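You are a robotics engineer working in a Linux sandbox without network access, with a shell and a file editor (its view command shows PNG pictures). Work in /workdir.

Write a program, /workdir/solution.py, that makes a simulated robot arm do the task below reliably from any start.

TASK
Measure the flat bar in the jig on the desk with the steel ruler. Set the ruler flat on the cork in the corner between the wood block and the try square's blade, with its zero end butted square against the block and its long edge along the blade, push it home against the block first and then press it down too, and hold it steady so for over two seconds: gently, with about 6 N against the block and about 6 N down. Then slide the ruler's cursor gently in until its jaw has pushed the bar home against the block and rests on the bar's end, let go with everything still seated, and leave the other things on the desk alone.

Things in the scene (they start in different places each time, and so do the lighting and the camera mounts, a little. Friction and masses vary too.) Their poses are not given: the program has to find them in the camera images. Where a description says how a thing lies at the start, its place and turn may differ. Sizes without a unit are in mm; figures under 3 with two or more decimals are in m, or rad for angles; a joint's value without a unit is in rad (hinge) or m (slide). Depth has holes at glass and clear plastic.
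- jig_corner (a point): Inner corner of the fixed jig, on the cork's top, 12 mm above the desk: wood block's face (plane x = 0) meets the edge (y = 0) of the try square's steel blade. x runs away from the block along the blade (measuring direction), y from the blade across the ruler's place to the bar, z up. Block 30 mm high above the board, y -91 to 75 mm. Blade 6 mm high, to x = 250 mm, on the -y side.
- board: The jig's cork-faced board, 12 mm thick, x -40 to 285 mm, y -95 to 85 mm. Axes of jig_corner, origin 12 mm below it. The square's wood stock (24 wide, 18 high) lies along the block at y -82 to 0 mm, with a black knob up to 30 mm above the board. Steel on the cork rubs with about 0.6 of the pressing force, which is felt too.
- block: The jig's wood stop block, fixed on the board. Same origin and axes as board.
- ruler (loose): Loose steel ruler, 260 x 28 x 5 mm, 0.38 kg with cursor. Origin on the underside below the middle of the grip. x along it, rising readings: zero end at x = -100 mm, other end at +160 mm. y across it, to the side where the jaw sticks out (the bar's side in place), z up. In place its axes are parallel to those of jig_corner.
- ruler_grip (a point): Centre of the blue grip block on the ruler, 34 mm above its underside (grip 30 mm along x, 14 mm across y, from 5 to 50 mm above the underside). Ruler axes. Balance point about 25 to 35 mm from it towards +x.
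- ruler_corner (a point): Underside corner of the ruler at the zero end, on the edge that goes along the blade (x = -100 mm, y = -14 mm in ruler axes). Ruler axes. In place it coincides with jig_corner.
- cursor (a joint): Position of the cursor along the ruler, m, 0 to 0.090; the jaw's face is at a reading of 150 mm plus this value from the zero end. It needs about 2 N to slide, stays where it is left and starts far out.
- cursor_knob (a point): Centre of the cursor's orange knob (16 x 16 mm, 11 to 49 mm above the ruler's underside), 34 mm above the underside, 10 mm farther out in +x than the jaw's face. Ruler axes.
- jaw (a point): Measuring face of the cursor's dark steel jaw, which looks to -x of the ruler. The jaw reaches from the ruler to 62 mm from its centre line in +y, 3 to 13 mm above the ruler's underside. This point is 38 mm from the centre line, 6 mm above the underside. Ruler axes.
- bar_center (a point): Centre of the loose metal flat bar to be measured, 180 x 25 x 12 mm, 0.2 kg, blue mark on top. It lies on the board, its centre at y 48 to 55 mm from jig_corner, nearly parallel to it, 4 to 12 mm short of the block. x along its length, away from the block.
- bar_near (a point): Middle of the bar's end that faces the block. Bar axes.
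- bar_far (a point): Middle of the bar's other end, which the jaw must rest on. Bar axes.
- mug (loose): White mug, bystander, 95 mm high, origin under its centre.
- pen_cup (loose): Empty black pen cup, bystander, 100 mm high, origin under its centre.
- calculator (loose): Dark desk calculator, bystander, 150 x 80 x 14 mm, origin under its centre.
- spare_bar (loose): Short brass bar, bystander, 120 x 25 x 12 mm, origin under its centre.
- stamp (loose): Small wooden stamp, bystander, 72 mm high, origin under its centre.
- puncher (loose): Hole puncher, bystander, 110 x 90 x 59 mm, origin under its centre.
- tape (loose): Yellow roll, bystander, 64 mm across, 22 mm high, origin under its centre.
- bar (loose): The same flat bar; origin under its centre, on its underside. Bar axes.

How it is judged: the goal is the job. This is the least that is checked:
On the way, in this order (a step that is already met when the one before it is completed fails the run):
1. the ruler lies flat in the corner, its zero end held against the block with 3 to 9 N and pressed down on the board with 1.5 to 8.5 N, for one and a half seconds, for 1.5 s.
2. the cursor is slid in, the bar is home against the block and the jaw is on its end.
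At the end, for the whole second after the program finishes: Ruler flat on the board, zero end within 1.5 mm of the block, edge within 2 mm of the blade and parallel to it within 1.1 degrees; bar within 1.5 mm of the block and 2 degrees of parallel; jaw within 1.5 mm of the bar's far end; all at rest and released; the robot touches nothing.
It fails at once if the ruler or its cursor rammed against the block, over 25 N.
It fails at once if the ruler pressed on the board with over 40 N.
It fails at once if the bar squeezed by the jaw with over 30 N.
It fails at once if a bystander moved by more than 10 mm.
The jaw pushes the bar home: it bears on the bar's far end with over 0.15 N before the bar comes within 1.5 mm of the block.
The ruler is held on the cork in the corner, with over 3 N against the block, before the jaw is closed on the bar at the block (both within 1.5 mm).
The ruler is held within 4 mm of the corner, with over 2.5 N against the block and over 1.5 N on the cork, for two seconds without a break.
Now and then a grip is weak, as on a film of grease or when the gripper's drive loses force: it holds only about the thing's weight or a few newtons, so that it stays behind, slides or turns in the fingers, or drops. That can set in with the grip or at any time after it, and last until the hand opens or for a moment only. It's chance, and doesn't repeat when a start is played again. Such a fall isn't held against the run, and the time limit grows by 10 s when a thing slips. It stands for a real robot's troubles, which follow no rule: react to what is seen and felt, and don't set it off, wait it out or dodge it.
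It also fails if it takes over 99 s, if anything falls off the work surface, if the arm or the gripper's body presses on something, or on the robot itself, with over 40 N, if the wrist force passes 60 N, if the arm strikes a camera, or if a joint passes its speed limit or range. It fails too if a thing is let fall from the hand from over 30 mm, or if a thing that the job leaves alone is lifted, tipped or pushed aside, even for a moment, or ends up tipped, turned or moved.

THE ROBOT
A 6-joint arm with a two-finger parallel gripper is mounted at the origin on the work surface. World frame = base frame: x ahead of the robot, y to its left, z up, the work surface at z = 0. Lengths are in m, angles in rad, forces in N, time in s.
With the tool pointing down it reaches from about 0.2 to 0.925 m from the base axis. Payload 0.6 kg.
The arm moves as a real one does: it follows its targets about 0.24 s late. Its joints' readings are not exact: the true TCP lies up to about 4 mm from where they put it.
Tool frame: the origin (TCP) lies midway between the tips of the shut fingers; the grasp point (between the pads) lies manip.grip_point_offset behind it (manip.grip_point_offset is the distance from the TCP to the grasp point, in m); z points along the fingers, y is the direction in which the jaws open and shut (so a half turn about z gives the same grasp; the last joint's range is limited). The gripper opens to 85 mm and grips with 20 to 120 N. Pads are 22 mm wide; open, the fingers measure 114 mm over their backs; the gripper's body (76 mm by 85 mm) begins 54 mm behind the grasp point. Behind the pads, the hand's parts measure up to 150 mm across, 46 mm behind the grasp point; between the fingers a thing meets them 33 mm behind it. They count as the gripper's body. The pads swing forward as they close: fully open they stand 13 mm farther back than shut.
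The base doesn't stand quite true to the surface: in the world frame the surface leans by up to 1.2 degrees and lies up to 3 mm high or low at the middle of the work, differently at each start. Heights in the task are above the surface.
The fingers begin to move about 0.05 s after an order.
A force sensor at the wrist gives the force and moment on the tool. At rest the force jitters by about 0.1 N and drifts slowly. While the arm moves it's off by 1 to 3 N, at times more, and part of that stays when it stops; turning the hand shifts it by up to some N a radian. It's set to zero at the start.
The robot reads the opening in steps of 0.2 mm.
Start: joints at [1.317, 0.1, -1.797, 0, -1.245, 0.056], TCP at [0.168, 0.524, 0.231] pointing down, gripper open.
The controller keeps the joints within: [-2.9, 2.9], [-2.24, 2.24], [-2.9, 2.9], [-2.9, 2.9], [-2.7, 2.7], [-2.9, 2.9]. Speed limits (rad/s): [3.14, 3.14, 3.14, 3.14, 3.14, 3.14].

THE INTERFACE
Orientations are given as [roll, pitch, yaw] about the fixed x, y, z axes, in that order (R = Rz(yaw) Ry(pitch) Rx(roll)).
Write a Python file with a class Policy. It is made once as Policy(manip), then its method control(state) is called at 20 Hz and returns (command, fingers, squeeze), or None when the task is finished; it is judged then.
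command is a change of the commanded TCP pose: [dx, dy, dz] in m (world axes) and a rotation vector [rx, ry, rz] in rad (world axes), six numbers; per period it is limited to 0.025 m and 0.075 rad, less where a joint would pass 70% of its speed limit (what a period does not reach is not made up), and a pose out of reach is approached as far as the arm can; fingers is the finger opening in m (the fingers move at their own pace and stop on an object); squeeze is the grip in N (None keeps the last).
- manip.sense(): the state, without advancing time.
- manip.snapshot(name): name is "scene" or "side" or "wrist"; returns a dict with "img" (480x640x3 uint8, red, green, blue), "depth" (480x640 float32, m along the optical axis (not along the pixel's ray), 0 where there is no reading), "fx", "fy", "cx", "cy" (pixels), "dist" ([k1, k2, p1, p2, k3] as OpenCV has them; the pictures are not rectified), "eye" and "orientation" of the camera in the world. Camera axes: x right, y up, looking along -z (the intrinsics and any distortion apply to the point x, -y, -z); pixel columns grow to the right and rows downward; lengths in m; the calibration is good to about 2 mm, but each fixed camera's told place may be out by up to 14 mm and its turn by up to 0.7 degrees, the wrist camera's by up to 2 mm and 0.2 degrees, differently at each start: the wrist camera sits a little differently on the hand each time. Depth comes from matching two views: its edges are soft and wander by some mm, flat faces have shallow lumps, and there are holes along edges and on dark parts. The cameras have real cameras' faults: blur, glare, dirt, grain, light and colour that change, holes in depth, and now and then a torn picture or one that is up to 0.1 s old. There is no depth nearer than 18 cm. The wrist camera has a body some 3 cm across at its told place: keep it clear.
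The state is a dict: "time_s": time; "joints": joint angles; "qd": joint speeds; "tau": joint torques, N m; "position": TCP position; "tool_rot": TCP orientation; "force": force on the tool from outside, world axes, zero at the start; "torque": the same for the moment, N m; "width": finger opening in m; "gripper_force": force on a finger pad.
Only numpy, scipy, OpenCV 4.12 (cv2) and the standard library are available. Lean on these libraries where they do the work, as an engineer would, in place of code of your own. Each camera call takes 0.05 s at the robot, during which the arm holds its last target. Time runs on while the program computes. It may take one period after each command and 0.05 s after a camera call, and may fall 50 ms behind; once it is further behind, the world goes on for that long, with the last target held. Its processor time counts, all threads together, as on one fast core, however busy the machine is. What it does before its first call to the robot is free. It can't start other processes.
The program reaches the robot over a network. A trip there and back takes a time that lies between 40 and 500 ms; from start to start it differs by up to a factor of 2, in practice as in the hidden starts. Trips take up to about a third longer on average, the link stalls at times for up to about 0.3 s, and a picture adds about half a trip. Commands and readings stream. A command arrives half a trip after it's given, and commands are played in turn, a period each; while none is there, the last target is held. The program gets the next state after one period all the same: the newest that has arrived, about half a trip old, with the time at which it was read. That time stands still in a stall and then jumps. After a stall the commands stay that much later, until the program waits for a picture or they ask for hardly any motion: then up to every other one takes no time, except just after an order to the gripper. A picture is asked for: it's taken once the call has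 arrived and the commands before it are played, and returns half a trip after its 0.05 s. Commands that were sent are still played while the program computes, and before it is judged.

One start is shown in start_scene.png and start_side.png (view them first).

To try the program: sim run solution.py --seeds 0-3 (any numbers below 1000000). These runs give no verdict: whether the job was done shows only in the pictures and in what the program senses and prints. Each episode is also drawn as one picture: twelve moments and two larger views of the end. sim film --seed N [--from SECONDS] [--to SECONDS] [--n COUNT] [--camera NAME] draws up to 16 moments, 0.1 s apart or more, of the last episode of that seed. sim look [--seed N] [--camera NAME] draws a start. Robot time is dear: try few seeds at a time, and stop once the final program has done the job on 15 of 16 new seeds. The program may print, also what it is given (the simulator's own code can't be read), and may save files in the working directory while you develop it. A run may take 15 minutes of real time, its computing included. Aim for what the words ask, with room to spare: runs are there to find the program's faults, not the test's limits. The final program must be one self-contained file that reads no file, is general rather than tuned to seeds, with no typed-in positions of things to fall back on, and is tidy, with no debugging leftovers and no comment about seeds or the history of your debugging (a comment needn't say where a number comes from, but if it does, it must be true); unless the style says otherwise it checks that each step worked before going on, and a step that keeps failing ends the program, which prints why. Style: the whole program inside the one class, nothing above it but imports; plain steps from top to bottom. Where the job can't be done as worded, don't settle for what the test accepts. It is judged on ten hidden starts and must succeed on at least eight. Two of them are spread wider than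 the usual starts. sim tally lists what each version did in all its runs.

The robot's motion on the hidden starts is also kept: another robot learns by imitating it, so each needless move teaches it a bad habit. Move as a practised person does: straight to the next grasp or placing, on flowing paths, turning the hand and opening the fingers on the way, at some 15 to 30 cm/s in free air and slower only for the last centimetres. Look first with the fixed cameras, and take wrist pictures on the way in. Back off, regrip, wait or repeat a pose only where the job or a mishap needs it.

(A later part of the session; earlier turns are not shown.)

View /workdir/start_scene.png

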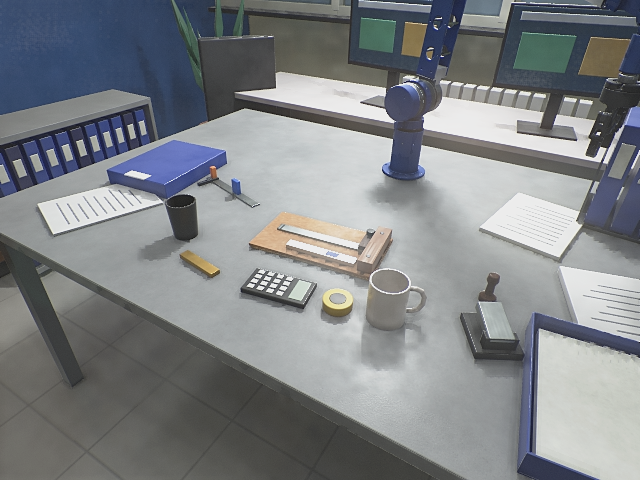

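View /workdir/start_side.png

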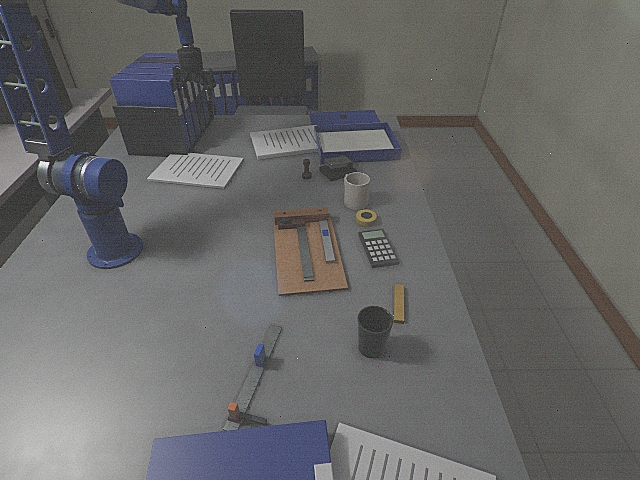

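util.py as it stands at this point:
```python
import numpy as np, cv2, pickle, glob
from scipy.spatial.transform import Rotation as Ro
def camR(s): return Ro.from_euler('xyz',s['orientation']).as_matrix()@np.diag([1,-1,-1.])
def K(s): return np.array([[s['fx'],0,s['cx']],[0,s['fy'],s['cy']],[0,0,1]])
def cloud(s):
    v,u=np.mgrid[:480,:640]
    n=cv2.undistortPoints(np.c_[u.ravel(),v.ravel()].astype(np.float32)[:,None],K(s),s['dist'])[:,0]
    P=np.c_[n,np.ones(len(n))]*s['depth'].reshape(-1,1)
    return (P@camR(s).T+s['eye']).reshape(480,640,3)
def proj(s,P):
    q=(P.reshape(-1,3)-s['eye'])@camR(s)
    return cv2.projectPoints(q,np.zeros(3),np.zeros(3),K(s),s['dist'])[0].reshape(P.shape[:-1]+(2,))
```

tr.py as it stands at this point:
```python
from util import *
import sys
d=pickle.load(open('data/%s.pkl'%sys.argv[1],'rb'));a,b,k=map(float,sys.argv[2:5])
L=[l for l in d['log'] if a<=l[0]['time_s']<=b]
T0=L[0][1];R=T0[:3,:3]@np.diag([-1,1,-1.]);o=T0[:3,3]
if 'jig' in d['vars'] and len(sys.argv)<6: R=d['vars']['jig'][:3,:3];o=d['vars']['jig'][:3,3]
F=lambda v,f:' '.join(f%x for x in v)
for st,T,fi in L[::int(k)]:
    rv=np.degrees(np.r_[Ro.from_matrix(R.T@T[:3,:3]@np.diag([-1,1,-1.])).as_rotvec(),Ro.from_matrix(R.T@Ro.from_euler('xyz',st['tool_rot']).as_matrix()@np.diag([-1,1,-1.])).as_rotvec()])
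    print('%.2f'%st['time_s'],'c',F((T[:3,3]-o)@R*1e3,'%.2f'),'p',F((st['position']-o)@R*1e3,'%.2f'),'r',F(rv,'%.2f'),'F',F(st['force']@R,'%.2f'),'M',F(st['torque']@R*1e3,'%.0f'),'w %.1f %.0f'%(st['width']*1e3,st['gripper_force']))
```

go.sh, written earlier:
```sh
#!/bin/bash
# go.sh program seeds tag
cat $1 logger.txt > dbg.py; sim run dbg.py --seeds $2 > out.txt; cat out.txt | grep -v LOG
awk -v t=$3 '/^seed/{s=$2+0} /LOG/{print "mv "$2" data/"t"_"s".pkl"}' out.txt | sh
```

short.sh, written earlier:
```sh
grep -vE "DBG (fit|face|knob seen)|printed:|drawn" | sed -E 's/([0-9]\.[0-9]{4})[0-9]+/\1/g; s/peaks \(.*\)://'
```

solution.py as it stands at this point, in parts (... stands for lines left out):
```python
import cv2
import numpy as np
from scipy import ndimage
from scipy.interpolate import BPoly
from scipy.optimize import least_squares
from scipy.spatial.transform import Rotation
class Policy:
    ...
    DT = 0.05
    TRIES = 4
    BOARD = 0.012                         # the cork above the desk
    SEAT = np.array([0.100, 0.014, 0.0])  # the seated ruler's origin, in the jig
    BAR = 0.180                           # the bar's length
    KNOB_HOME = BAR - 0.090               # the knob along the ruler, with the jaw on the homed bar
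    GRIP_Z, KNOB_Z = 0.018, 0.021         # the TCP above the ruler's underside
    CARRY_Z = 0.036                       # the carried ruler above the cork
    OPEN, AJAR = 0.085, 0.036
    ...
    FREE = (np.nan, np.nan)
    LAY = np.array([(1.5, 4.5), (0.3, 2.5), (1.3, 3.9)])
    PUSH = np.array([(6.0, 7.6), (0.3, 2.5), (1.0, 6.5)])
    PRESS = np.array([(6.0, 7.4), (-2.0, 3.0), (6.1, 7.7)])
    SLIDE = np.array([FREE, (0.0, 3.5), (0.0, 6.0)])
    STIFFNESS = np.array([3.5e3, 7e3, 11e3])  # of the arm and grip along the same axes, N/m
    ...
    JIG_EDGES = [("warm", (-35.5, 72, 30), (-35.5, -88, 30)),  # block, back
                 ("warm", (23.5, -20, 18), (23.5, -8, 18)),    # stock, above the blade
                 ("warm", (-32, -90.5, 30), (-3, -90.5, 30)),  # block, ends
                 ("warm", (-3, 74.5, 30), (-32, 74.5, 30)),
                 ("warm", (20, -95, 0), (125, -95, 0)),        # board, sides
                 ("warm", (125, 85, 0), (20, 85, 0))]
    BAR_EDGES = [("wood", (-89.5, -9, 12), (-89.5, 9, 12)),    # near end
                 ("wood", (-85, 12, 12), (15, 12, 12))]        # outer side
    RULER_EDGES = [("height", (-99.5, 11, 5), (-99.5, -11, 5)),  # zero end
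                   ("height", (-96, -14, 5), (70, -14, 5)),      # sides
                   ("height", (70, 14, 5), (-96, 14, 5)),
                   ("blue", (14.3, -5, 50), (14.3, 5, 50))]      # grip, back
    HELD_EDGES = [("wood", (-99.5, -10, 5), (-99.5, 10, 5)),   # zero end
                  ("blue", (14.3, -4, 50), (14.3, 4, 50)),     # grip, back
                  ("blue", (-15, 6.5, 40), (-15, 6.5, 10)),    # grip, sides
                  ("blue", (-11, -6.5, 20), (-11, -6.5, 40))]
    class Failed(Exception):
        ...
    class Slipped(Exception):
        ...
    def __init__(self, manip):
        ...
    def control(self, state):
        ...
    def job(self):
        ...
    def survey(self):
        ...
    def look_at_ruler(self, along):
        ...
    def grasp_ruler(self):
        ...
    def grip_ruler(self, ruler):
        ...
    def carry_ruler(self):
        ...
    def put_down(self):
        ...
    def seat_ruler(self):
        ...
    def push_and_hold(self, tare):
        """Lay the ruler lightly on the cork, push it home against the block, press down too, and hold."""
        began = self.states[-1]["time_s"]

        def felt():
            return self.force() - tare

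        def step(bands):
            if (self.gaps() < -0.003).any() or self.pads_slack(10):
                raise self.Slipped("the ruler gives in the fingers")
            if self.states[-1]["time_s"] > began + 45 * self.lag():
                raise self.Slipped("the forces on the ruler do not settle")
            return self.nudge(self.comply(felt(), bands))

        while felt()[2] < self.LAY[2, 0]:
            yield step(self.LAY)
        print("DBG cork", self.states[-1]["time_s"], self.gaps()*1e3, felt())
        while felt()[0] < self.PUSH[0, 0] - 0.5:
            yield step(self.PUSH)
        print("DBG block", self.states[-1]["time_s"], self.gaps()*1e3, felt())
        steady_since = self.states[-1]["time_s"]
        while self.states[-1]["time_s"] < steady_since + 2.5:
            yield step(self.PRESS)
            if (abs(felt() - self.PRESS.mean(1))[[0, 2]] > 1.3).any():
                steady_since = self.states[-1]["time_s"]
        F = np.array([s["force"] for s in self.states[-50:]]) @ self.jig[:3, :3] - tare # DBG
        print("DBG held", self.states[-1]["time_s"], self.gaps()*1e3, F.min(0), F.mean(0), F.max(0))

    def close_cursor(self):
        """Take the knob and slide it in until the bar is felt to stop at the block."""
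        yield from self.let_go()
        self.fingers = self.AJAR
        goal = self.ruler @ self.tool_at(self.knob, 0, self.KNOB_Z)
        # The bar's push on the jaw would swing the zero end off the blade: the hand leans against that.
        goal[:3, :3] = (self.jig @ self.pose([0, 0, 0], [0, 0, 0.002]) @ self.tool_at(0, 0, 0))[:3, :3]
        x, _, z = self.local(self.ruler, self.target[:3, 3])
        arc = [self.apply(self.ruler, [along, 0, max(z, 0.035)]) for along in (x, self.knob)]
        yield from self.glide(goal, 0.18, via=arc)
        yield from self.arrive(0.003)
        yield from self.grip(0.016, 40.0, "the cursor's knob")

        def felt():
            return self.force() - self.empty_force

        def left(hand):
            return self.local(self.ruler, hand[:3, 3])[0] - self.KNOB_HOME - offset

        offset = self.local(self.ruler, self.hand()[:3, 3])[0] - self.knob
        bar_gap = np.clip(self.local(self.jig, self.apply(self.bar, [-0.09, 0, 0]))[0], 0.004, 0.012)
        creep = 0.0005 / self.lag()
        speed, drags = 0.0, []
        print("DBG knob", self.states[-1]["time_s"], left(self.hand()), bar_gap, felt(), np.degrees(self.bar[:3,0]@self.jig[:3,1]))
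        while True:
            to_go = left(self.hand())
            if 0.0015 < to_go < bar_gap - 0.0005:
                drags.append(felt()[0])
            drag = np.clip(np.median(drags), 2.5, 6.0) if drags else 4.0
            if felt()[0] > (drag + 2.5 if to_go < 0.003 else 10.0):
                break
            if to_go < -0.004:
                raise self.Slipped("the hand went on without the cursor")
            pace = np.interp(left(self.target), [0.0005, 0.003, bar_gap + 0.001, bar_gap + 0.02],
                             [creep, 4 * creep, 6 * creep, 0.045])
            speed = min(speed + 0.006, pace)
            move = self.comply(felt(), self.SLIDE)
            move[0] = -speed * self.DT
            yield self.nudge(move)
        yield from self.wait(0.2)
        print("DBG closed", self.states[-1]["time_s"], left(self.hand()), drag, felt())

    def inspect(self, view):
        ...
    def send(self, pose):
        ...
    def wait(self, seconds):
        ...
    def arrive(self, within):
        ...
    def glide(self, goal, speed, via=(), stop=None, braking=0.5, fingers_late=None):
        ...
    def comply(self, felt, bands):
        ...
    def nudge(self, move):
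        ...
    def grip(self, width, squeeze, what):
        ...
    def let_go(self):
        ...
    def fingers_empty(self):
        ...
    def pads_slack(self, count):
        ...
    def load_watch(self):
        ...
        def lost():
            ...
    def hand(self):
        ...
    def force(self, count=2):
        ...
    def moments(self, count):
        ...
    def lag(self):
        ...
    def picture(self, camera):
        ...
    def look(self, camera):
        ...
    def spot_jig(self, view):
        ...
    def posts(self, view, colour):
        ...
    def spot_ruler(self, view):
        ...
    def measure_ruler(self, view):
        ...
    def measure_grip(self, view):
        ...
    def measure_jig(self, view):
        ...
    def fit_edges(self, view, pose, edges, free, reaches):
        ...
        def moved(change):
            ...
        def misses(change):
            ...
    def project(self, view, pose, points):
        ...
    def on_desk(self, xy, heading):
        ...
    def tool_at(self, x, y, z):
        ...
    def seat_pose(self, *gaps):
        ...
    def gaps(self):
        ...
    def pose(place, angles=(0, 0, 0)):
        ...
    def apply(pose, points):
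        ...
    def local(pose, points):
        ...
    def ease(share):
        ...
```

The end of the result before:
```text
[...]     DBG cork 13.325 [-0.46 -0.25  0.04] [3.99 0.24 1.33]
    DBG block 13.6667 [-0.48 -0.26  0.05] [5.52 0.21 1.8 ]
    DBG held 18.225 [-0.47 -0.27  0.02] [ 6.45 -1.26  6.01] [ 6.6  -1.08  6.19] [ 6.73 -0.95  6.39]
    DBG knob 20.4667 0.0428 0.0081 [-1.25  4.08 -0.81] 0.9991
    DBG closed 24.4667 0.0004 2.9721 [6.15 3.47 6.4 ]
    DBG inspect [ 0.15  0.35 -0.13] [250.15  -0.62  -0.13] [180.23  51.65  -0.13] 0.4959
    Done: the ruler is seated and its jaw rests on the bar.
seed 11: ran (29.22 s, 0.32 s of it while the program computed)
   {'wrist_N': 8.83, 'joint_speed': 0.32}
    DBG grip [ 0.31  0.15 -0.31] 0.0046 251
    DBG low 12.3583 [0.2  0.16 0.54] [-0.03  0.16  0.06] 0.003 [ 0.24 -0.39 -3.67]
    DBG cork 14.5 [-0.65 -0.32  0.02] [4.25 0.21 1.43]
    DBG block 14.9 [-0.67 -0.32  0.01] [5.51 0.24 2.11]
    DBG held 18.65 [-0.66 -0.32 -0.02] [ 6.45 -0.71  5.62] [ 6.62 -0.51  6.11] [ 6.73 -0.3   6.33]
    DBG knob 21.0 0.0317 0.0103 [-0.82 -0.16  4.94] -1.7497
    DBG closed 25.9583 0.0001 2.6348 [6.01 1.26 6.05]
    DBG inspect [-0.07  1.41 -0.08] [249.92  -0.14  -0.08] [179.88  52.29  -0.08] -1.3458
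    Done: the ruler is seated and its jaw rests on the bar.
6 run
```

```bash
cd /workdir; python3 -c "
from util import *
rows=[]
for k in (6,7,9,11):
    d=pickle.load(open('data/e_%d.pkl'%k,'rb'));p=d['pics']
    rows.append(cv2.normalize(cv2.resize(p[-1]['img'][70:335,295:385,::-1],None,fx=5,fy=5,interpolation=cv2.INTER_CUBIC),None,0,255,cv2.NORM_MINMAX))
cv2.imwrite('m.png',np.hstack(rows))"; python3 tr.py e_11 18.4 26.6 4; echo; python3 tr.py e_9 22.2 27 5
```

View /workdir/m.png

```text
18.41 c 98.34 13.11 17.79 p 98.53 13.24 19.25 r -0.00 -0.02 -0.07 -0.02 0.02 -0.08 F 6.60 -0.34 2.68 M -157 -1053 -4 w 12.8 81
18.61 c 98.34 13.11 17.78 p 98.53 13.22 19.24 r -0.00 -0.02 -0.07 -0.02 0.02 -0.09 F 6.74 -0.52 2.66 M -173 -1040 -12 w 12.8 81
18.80 c 98.34 13.11 17.78 p 98.50 13.21 19.25 r -0.00 -0.02 -0.07 -0.02 0.02 -0.08 F 6.74 -0.51 2.49 M -166 -1044 -12 w 12.8 81
19.01 c 98.82 13.14 19.56 p 96.84 13.83 19.18 r -0.00 -0.02 -0.07 0.12 0.16 -0.03 F 0.02 -0.21 0.18 M -9 3 -6 w 35.5 0
19.20 c 114.84 13.23 26.86 p 96.65 13.72 19.08 r -0.00 -0.02 -0.07 0.11 0.15 -0.00 F 0.17 -0.04 0.27 M -12 5 -12 w 36.1 0
19.40 c 148.73 13.26 30.62 p 99.04 13.21 21.17 r -0.00 -0.02 -0.01 -0.01 0.09 0.07 F -0.42 -0.32 -0.14 M -1 37 9 w 36.1 0
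19.60 c 184.70 13.24 30.35 p 115.98 13.57 27.10 r -0.00 -0.02 0.04 0.02 0.10 0.06 F -0.32 0.04 0.04 M -14 19 -8 w 36.1 0
19.81 c 213.63 13.22 26.16 p 148.05 13.96 30.85 r -0.00 -0.02 0.04 0.03 0.10 0.00 F -0.15 0.68 -0.55 M 4 -8 8 w 36.1 0
20.01 c 221.06 13.21 20.97 p 182.19 13.85 30.73 r -0.00 -0.02 0.04 -0.01 0.08 -0.02 F -0.10 -0.01 0.02 M 3 -14 14 w 36.1 0
20.18 c 221.07 13.21 20.82 p 205.75 13.75 27.81 r -0.00 -0.02 0.04 0.03 0.09 -0.07 F 0.85 0.08 0.56 M -5 -40 -4 w 36.1 0
20.41 c 221.07 13.21 20.82 p 217.53 13.46 23.56 r -0.00 -0.02 0.04 0.02 0.09 -0.01 F 0.49 0.33 0.11 M -15 -13 15 w 36.1 0
20.60 c 221.07 13.21 20.82 p 219.45 13.30 22.25 r -0.00 -0.02 0.04 0.00 0.09 0.07 F 0.14 -0.03 0.21 M -0 -5 -7 w 36.1 0
20.80 c 221.07 13.21 20.82 p 219.98 13.24 21.92 r -0.00 -0.02 0.04 -0.00 0.09 0.08 F -0.08 -0.05 0.17 M -8 -2 -3 w 24.0 0
21.00 c 220.77 13.19 20.82 p 220.08 13.61 22.03 r -0.00 -0.02 0.04 0.05 0.11 0.05 F -0.77 -0.25 5.17 M -80 175 -63 w 15.3 42
21.20 c 216.57 13.17 20.82 p 220.08 13.64 22.05 r -0.00 -0.02 0.04 0.05 0.12 0.04 F -1.47 0.05 4.78 M -46 289 -54 w 15.3 42
21.41 c 209.70 13.18 20.82 p 220.01 13.62 22.06 r -0.00 -0.02 0.04 0.05 0.11 0.00 F 1.61 0.80 4.95 M 95 -308 -45 w 15.3 42
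21.61 c 204.98 13.19 20.82 p 216.94 13.58 22.03 r -0.00 -0.02 0.04 0.05 0.08 -0.04 F 2.11 1.54 5.22 M 246 -364 -23 w 15.3 42
21.80 c 201.86 13.19 20.82 p 211.35 13.55 22.02 r -0.00 -0.02 0.04 0.05 0.08 -0.03 F 2.37 1.19 5.59 M 177 -361 -37 w 15.3 42
22.00 c 199.81 13.19 20.82 p 206.44 13.52 21.99 r -0.00 -0.02 0.04 0.04 0.08 -0.02 F 2.08 0.76 5.80 M 181 -352 -40 w 15.3 42
22.19 c 198.30 13.20 20.81 p 203.07 13.49 21.97 r -0.00 -0.02 0.04 0.04 0.08 -0.02 F 2.19 1.23 5.55 M 173 -359 -51 w 15.3 42
22.40 c 196.90 13.20 20.81 p 200.58 13.49 21.97 r -0.00 -0.02 0.04 0.04 0.08 -0.02 F 2.13 1.29 5.42 M 173 -350 -31 w 15.3 42
22.61 c 195.59 13.20 20.81 p 198.93 13.47 21.97 r -0.00 -0.02 0.04 0.03 0.08 -0.03 F 2.96 1.16 5.70 M 197 -495 -41 w 15.3 42
22.81 c 194.35 13.20 20.81 p 197.69 13.47 21.97 r -0.00 -0.02 0.04 0.03 0.07 -0.03 F 2.66 1.36 5.85 M 187 -474 -62 w 15.3 42
22.99 c 193.18 13.20 20.81 p 196.46 13.46 21.96 r -0.00 -0.02 0.04 0.03 0.07 -0.03 F 2.77 1.36 5.81 M 173 -465 -49 w 15.3 42
23.19 c 192.08 13.20 20.81 p 195.19 13.46 21.97 r -0.00 -0.02 0.04 0.03 0.07 -0.03 F 2.96 1.33 5.62 M 190 -479 -36 w 15.3 42
23.40 c 191.05 13.21 20.81 p 193.98 13.44 21.95 r -0.00 -0.02 0.04 0.03 0.07 -0.03 F 2.68 1.12 5.67 M 175 -470 -45 w 15.3 42
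23.61 c 190.22 13.21 20.81 p 192.79 13.44 21.95 r -0.00 -0.02 0.04 0.03 0.07 -0.03 F 2.60 1.02 5.64 M 170 -459 -48 w 15.3 42
23.78 c 189.61 13.21 20.81 p 191.89 13.42 21.94 r -0.00 -0.02 0.04 0.02 0.07 -0.04 F 2.67 1.12 5.71 M 173 -483 -52 w 15.3 42
24.01 c 189.16 13.21 20.81 p 190.84 13.45 21.96 r -0.00 -0.02 0.04 0.03 0.07 -0.03 F 2.67 1.08 5.51 M 165 -469 -32 w 15.3 42
24.21 c 188.84 13.21 20.81 p 190.16 13.42 21.93 r -0.00 -0.02 0.04 0.02 0.07 -0.03 F 2.66 1.18 5.48 M 170 -466 -44 w 15.3 42
24.40 c 188.58 13.21 20.81 p 189.64 13.43 21.94 r -0.00 -0.02 0.04 0.02 0.07 -0.03 F 2.62 1.01 5.68 M 172 -465 -46 w 15.3 42
24.61 c 188.33 13.21 20.81 p 189.26 13.41 21.94 r -0.00 -0.02 0.04 0.02 0.07 -0.03 F 2.81 1.07 5.73 M 169 -474 -45 w 15.3 42
24.80 c 188.08 13.21 20.81 p 188.99 13.40 21.93 r -0.00 -0.02 0.04 0.02 0.07 -0.03 F 2.86 0.93 5.71 M 165 -467 -52 w 15.3 42
25.00 c 187.82 13.21 20.81 p 188.73 13.41 21.94 r -0.00 -0.02 0.04 0.02 0.07 -0.03 F 2.84 0.92 5.68 M 162 -466 -30 w 15.3 42
25.21 c 187.57 13.21 20.81 p 188.57 13.41 21.94 r -0.00 -0.02 0.04 0.02 0.06 -0.03 F 3.33 1.14 5.70 M 170 -574 -54 w 15.3 42
25.40 c 187.32 13.21 20.81 p 188.53 13.40 21.94 r -0.00 -0.02 0.04 0.01 0.04 -0.03 F 4.22 1.13 5.77 M 185 -699 -61 w 15.3 42
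25.59 c 187.07 13.21 20.81 p 188.47 13.39 21.93 r -0.00 -0.02 0.04 0.01 0.02 -0.04 F 4.86 1.24 5.89 M 196 -809 -61 w 15.3 42
25.80 c 186.94 13.21 20.81 p 188.42 13.40 21.94 r -0.00 -0.02 0.04 0.01 0.01 -0.04 F 5.60 1.36 6.12 M 191 -940 -82 w 15.3 42
25.99 c 186.94 13.21 20.81 p 188.40 13.38 21.94 r -0.00 -0.02 0.04 0.00 -0.01 -0.05 F 6.29 1.27 6.15 M 209 -1059 -94 w 15.3 42
26.21 c 186.94 13.21 20.90 p 187.49 12.64 21.40 r -0.00 -0.02 0.04 -0.09 0.07 -0.08 F 0.20 -0.20 -0.07 M -35 -6 -7 w 24.9 0
26.41 c 186.64 13.36 33.43 p 186.43 12.33 21.14 r -0.00 -0.02 0.04 -0.12 0.08 0.04 F 0.28 0.01 0.06 M 2 10 -2 w 36.1 0
26.60 c 179.22 13.68 76.02 p 186.33 12.00 21.86 r -0.00 -0.02 -0.04 -0.19 0.06 0.06 F 0.18 -0.06 -0.27 M -5 -3 5 w 36.1 0

22.20 c 215.07 13.80 20.67 p 210.84 13.94 23.24 r -0.03 0.00 0.16 -0.06 0.12 0.09 F -0.22 -0.15 0.03 M 11 -21 12 w 36.1 0
22.47 c 215.07 13.80 20.67 p 213.59 14.14 21.90 r -0.03 0.00 0.16 -0.03 0.11 0.20 F -0.38 -0.04 -0.10 M 14 -3 -1 w 36.1 0
22.70 c 215.07 13.80 20.67 p 214.10 14.42 21.88 r -0.03 0.00 0.16 0.00 0.11 0.19 F -1.23 -0.41 0.71 M -93 183 -25 w 15.3 41
22.96 c 210.57 13.72 20.67 p 214.19 14.44 21.87 r -0.03 0.00 0.16 0.01 0.11 0.19 F -1.90 -0.03 1.14 M 15 313 -16 w 15.3 41
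23.22 c 204.45 13.64 20.67 p 214.07 14.46 21.88 r -0.03 0.00 0.16 -0.00 0.06 0.12 F 1.72 -0.32 1.77 M -39 -347 21 w 15.3 41
23.47 c 200.80 13.55 20.67 p 208.72 14.39 21.80 r -0.03 0.00 0.16 -0.01 0.04 0.13 F 1.79 -0.41 4.25 M -57 -352 9 w 15.3 42
23.71 c 198.58 13.51 20.67 p 203.04 14.32 21.79 r -0.03 0.00 0.16 0.02 0.08 0.17 F 1.83 0.35 4.08 M 86 -380 -2 w 15.3 42
23.97 c 196.75 13.51 20.67 p 199.52 14.28 21.78 r -0.03 0.00 0.16 0.03 0.10 0.17 F 1.91 1.19 3.38 M 254 -363 -16 w 15.3 42
24.22 c 195.07 13.51 20.67 p 197.55 14.23 21.76 r -0.03 0.00 0.16 0.03 0.10 0.16 F 2.46 2.02 3.14 M 396 -492 3 w 15.3 42
24.47 c 193.52 13.51 20.67 p 195.72 14.12 21.74 r -0.03 0.00 0.16 0.02 0.10 0.15 F 2.59 2.23 3.55 M 436 -491 -26 w 15.3 42
24.71 c 192.10 13.51 20.67 p 194.05 14.06 21.72 r -0.03 0.00 0.16 0.01 0.10 0.16 F 2.38 2.13 4.03 M 453 -508 -34 w 15.3 42
24.97 c 190.85 13.51 20.67 p 192.47 14.01 21.71 r -0.03 0.00 0.16 0.00 0.11 0.16 F 2.33 2.15 4.00 M 510 -511 -37 w 15.3 42
25.22 c 189.98 13.51 20.67 p 191.09 13.92 21.71 r -0.03 0.00 0.16 -0.01 0.11 0.16 F 2.28 2.45 4.20 M 511 -502 -30 w 15.3 42
25.47 c 189.41 13.51 20.67 p 189.99 13.93 21.68 r -0.03 0.00 0.16 -0.01 0.11 0.16 F 2.48 2.50 4.48 M 546 -512 -40 w 15.3 42
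25.70 c 189.02 13.51 20.67 p 189.30 13.90 21.69 r -0.03 0.00 0.16 -0.02 0.11 0.16 F 2.62 2.67 4.67 M 564 -494 -54 w 15.3 42
25.97 c 188.70 13.51 20.67 p 188.94 13.85 21.69 r -0.03 0.00 0.16 -0.02 0.11 0.13 F 3.94 2.49 4.95 M 542 -752 -45 w 15.3 42
26.21 c 188.44 13.51 20.67 p 188.85 13.80 21.69 r -0.03 0.00 0.16 -0.02 0.11 0.10 F 5.11 2.11 5.12 M 480 -984 -66 w 15.3 42
26.45 c 188.44 13.51 20.67 p 188.81 13.78 21.69 r -0.03 0.00 0.16 -0.02 0.09 0.09 F 5.80 2.44 4.94 M 530 -1112 -68 w 15.3 42
26.72 c 188.43 13.50 21.52 p 186.94 11.01 20.23 r -0.03 0.00 0.16 -0.35 0.23 0.10 F -0.30 -0.41 -0.42 M -8 -1 -8 w 32.2 0
26.96 c 186.34 13.22 51.47 p 186.71 12.27 20.74 r -0.03 0.00 0.13 -0.20 0.17 0.20 F -0.18 -0.01 -0.16 M 18 -11 -0 w 36.1 0
```

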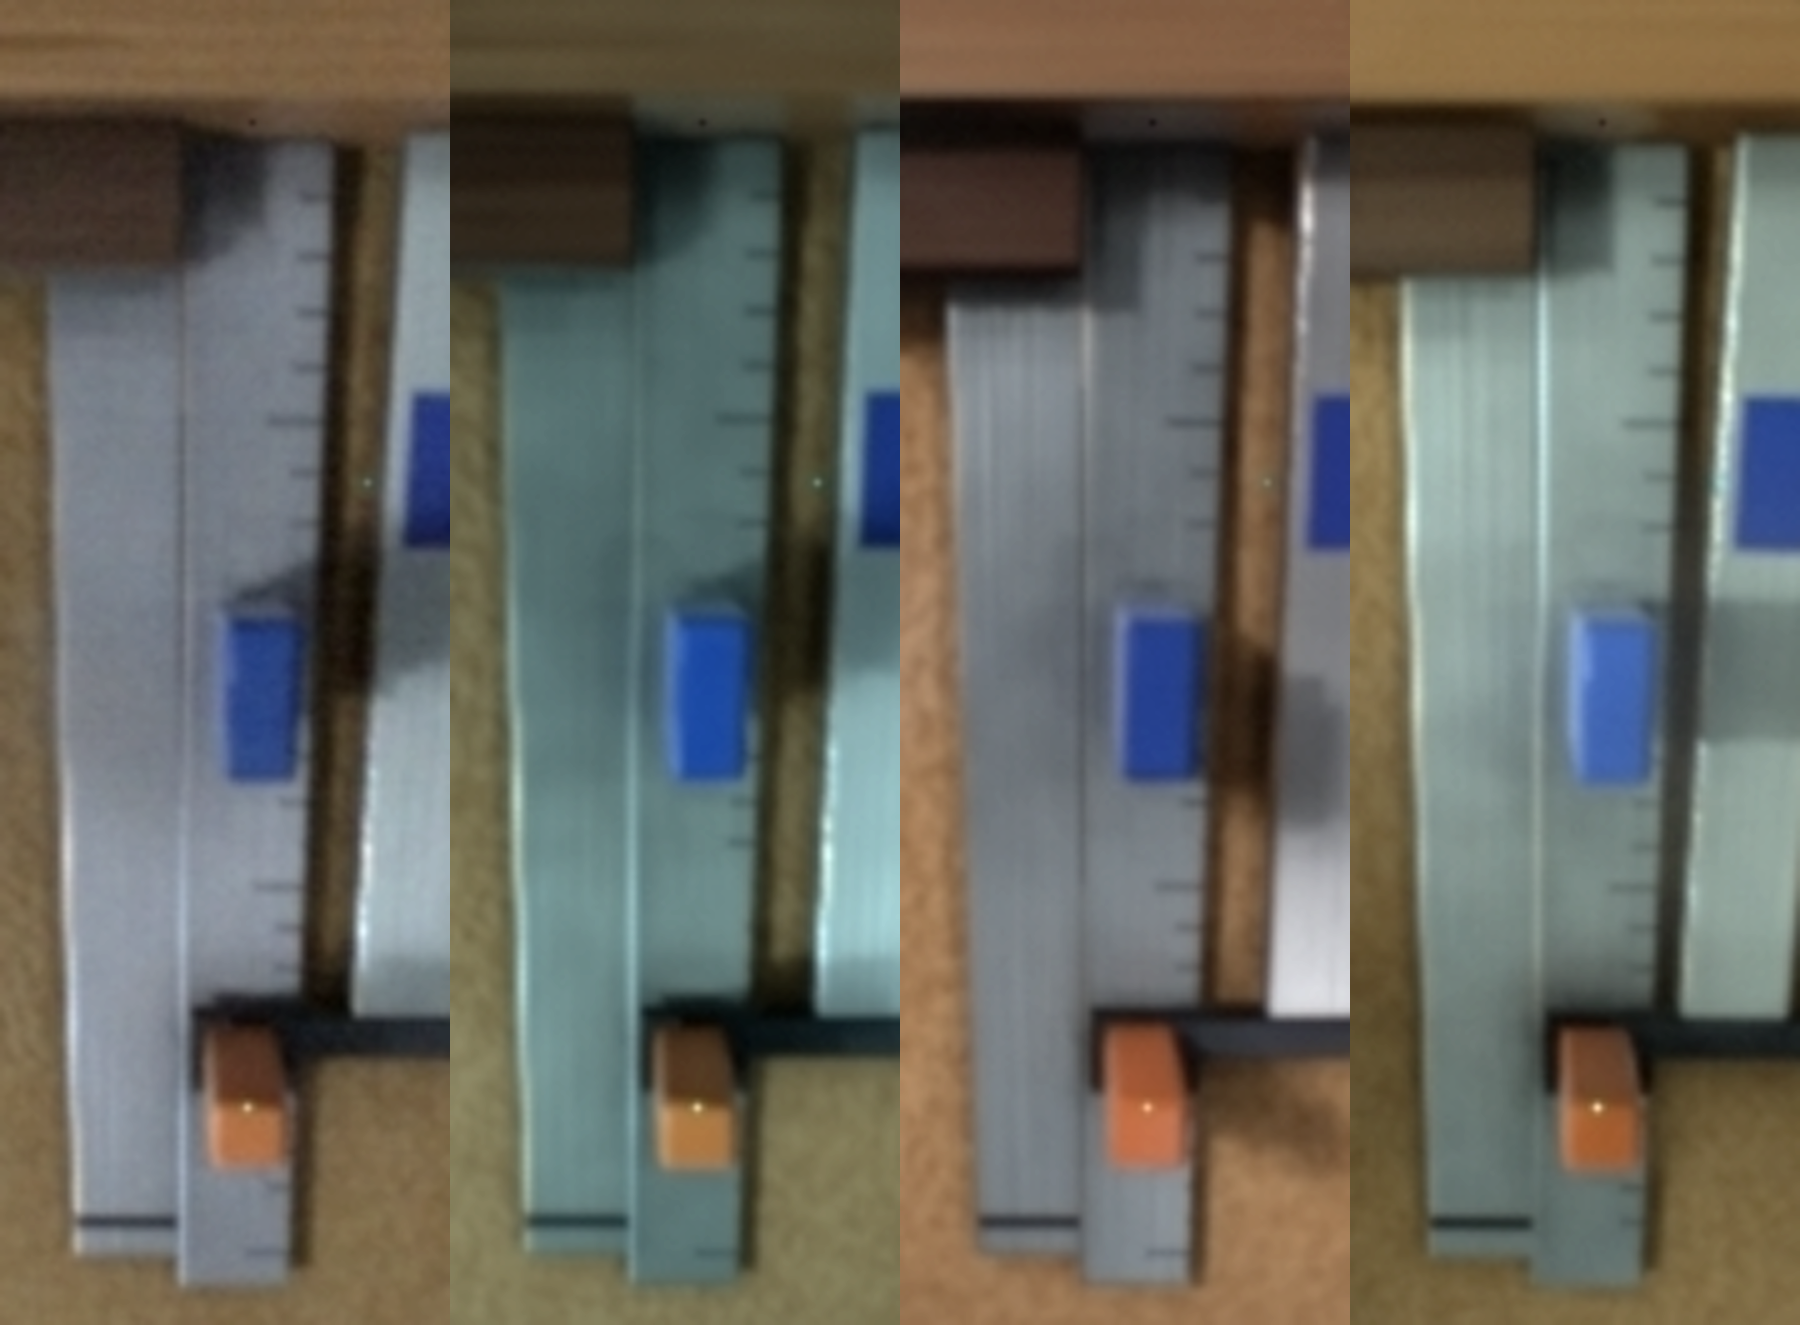

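```bash
cd /workdir; cat > t4.py <<'E'
from util import *
from solution import Policy
import solution,sys
solution.print=lambda *a:None
np.set_printoptions(precision=2,suppress=True,linewidth=200)
class M:
    def snapshot(s,n): return s.next
    def sense(s): return s.next['state']
for f in sorted(sum([glob.glob('data/%s_*.pkl'%t) for t in sys.argv[1:]],[])):
    d=pickle.load(open(f,'rb'));m=M();p=Policy(m);V=d['vars'];p.jig=V['jig'];p.desk=V['desk']
    for q in d['pics'][4:]:
        if q['name']!='wrist' or q['state']['width']<.05: continue
        p.ruler=V['ruler'];p.knob=V['knob']
        m.next=q;v=p.look('wrist');p.measure_ruler(v)
        if np.linalg.norm(p.local(p.jig,p.ruler[:3,3])-p.SEAT)>.01: continue
        p.measure_jig(v)
        e=lambda R:p.local(p.jig,p.apply(R,[[-.1,-.014,0],[.15,-.014,0]]))[:,1]*1e3
        R,s=p.fit_edges(v,p.ruler,[("wood",(-95,14,5),(70,14,5))],(1,5),(3,3))
        B,s2=p.fit_edges(v,p.jig,[("wood",(235,-26,6),(35,-26,6))],(1,5),(3,3))
        b=p.local(p.jig,p.apply(B,[[0,0,0],[.25,0,0]]))[:,1]*1e3
        print(f,e(p.ruler),e(R),b,e(R)-b,np.array(s+s2))
E
python3 t4.py b d e
```

```text
data/b_2.pkl [ 0.19 -0.25] [-0.05 -0.37] [-1.41 -1.32] [1.36 0.94] [1. 1.]
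data/b_2.pkl [ 1.04 -0.07] [ 0.27 -0.48] [-1.36 -1.5 ] [1.63 1.02] [1. 1.]
data/b_2.pkl [ 0.78 -0.32] [ 0.78 -0.58] [-1.36 -1.47] [2.14 0.89] [1. 1.]
data/b_2.pkl [1.73 0.15] [ 1.08 -0.55] [-1.22 -1.44] [2.3  0.89] [1. 1.]
data/b_3.pkl [ 0.24 -0.09] [ 0.27 -0.57] [-1.22 -1.  ] [1.5  0.43] [1. 1.]
data/d_4.pkl [0.21 0.16] [ 0.19 -0.59] [-0.85 -1.53] [1.04 0.94] [1. 1.]
data/d_5.pkl [ 0.63 -0.18] [ 0.51 -1.13] [-1.26  1.1 ] [ 1.78 -2.24] [1. 1.]
data/d_5.pkl [ 1.63 -0.39] [ 1.16 -1.37] [-1.39  0.67] [ 2.55 -2.04] [1. 1.]
data/d_5.pkl [ 1.96 -0.43] [ 1.76 -1.26] [-1.4   0.79] [ 3.15 -2.05] [1. 1.]
data/d_5.pkl [ 2.55 -0.46] [ 2.2  -1.31] [-1.38  0.81] [ 3.58 -2.12] [1. 1.]
data/e_10.pkl [ 0.34 -0.65] [ 0.11 -0.97] [-0.62 -2.  ] [0.73 1.03] [1. 1.]
data/e_11.pkl [ 1.43 -0.14] [ 0.99 -0.86] [-1.22 -1.12] [2.21 0.27] [1. 1.]
data/e_6.pkl [1.09 0.83] [ 0.9  -0.55] [-0.49 -1.96] [1.4  1.41] [1. 1.]
data/e_7.pkl [ 0.14 -0.69] [ 0.24 -1.11] [-0.44 -2.  ] [0.68 0.89] [1. 1.]
data/e_8.pkl [0.81 0.6 ] [ 0.81 -0.45] [-1.11 -1.21] [1.92 0.76] [1. 1.]
data/e_9.pkl [0.7  1.07] [ 0.67 -0.46] [-1.09  0.31] [ 1.76 -0.77] [1. 1.]
```

```bash
cd /workdir; cat > mkdiag.py <<'E'
s=open('solution.py').read()
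def after(a,tag,ind=8):
    global s
    i=s.index(a);i=s.index('\n',i)+1
    s=s[:i]+' '*ind+'self.diag("%s")\n'%tag+s[i:]
after('print("DBG held"','held')
s=s.replace('        yield from self.grip(0.016','        yield from self.wait(0.3)\n        self.diag("at knob")\n        yield from self.grip(0.016')
after('print("DBG knob",','gripped')
s=s.replace('            if to_go < -0.004:','            if to_go < 0.0012 and not hasattr(self,"d1"):\n                self.d1 = 1; self.diag("before home")\n            if to_go < -0.004:')
after('print("DBG closed"','squeezed')
s=s.replace('self.diag("squeezed")\n','self.diag("squeezed")\n        yield from self.let_go()\n        yield from self.wait(0.4)\n        self.diag("released")\n')
s+='''
    def diag(self, tag):
        v = self.look("wrist"); o = []
        for a, b in ((62, 90),):
            R, _ = self.fit_edges(v, self.jig, [("wood", (a, 28, 5), (b, 28, 5))], (1,), (4, 3))
            B, _ = self.fit_edges(v, self.jig, [("warm", (b, -26, 6), (a, -26, 6))], (1,), (4, 3))
            C, _ = self.fit_edges(v, self.jig, [("warm", (a, -95, 0), (b, -95, 0)), ("warm", (b, 85, 0), (a, 85, 0))], (1,), (4, 3))
            o += [self.local(B, R[:3, 3])[1] * 1e3, self.local(C, R[:3, 3])[1] * 1e3]
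        print("DIAG", tag, np.array(o))
'''
open('diag.py','w').write(s)
E
python3 mkdiag.py; ./go.sh diag.py 8,11 f | sh short.sh
```

```text
seed 8: ran (30.57 s, 0.28 s of it while the program computed)
   {'wrist_N': 8.65, 'joint_speed': 0.23}
    DBG grip [ 0.26 -1.21  0.28] -0.1044 265
    DBG low 12.3667 [0.23 0.44 0.63] [-0.03 -0.06  0.12] 0.003 [ 0.51  0.82 -3.75]
    DBG cork 15.2667 [-0.55 -0.03 -0.04] [4.96 0.1  1.42]
    DBG block 16.8167 [-0.56  0.01 -0.05] [ 5.52 -0.39  5.69]
    DBG held 19.3167 [-0.56 -0.   -0.05] [ 5.76 -0.43  5.7 ] [ 6.39 -0.26  6.13] [ 6.61 -0.13  6.31]
    DIAG held [1.5  1.22]
    DIAG at knob [1.85 1.4 ]
    DBG knob 22.3583 0.0316 0.0108 [ 0.03  0.69 -0.45] -0.6644
    DIAG gripped [1.42 0.95]
    DIAG before home [1.46 0.87]
    DBG closed 26.5917 0.0006 2.5919 [5.98 3.49 5.06]
    DIAG squeezed [1.37 0.79]
    DIAG released [1.37 0.83]
    DBG inspect [ 0.31  1.13 -0.02] [250.31   0.49  -0.02] [180.7   52.67  -0.02] -0.3027
    Done: the ruler is seated and its jaw rests on the bar.
seed 11: ran (30.52 s, 0.31 s of it while the program computed)
   {'wrist_N': 8.66, 'joint_speed': 0.32}
    DBG grip [ 0.31  0.15 -0.31] 0.0046 251
    DBG low 12.3583 [0.2  0.16 0.54] [-0.03  0.16  0.06] 0.003 [ 0.24 -0.39 -3.67]
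    DBG cork 14.5 [-0.65 -0.32  0.02] [4.25 0.21 1.43]
    DBG block 14.9 [-0.67 -0.32  0.01] [5.51 0.24 2.11]
    DBG held 18.65 [-0.66 -0.32 -0.02] [ 6.45 -0.71  5.62] [ 6.62 -0.51  6.11] [ 6.73 -0.3   6.33]
    DIAG held [1.25 0.56]
    DIAG at knob [1.75 1.17]
    DBG knob 21.7583 0.0317 0.0103 [ 0.03 -0.01  4.71] -1.7497
    DIAG gripped [1.61 0.99]
    DIAG before home [1.45 0.85]
    DBG closed 26.3917 0.0001 2.8073 [6.32 2.1  5.5 ]
    DIAG squeezed [1.38 0.86]
    DIAG released [1.44 0.8 ]
    DBG inspect [-0.13  1.24 -0.03] [249.87   0.18  -0.03] [180.1   52.48  -0.03] -1.2998
    Done: the ruler is seated and its jaw rests on the bar.
2 run
```

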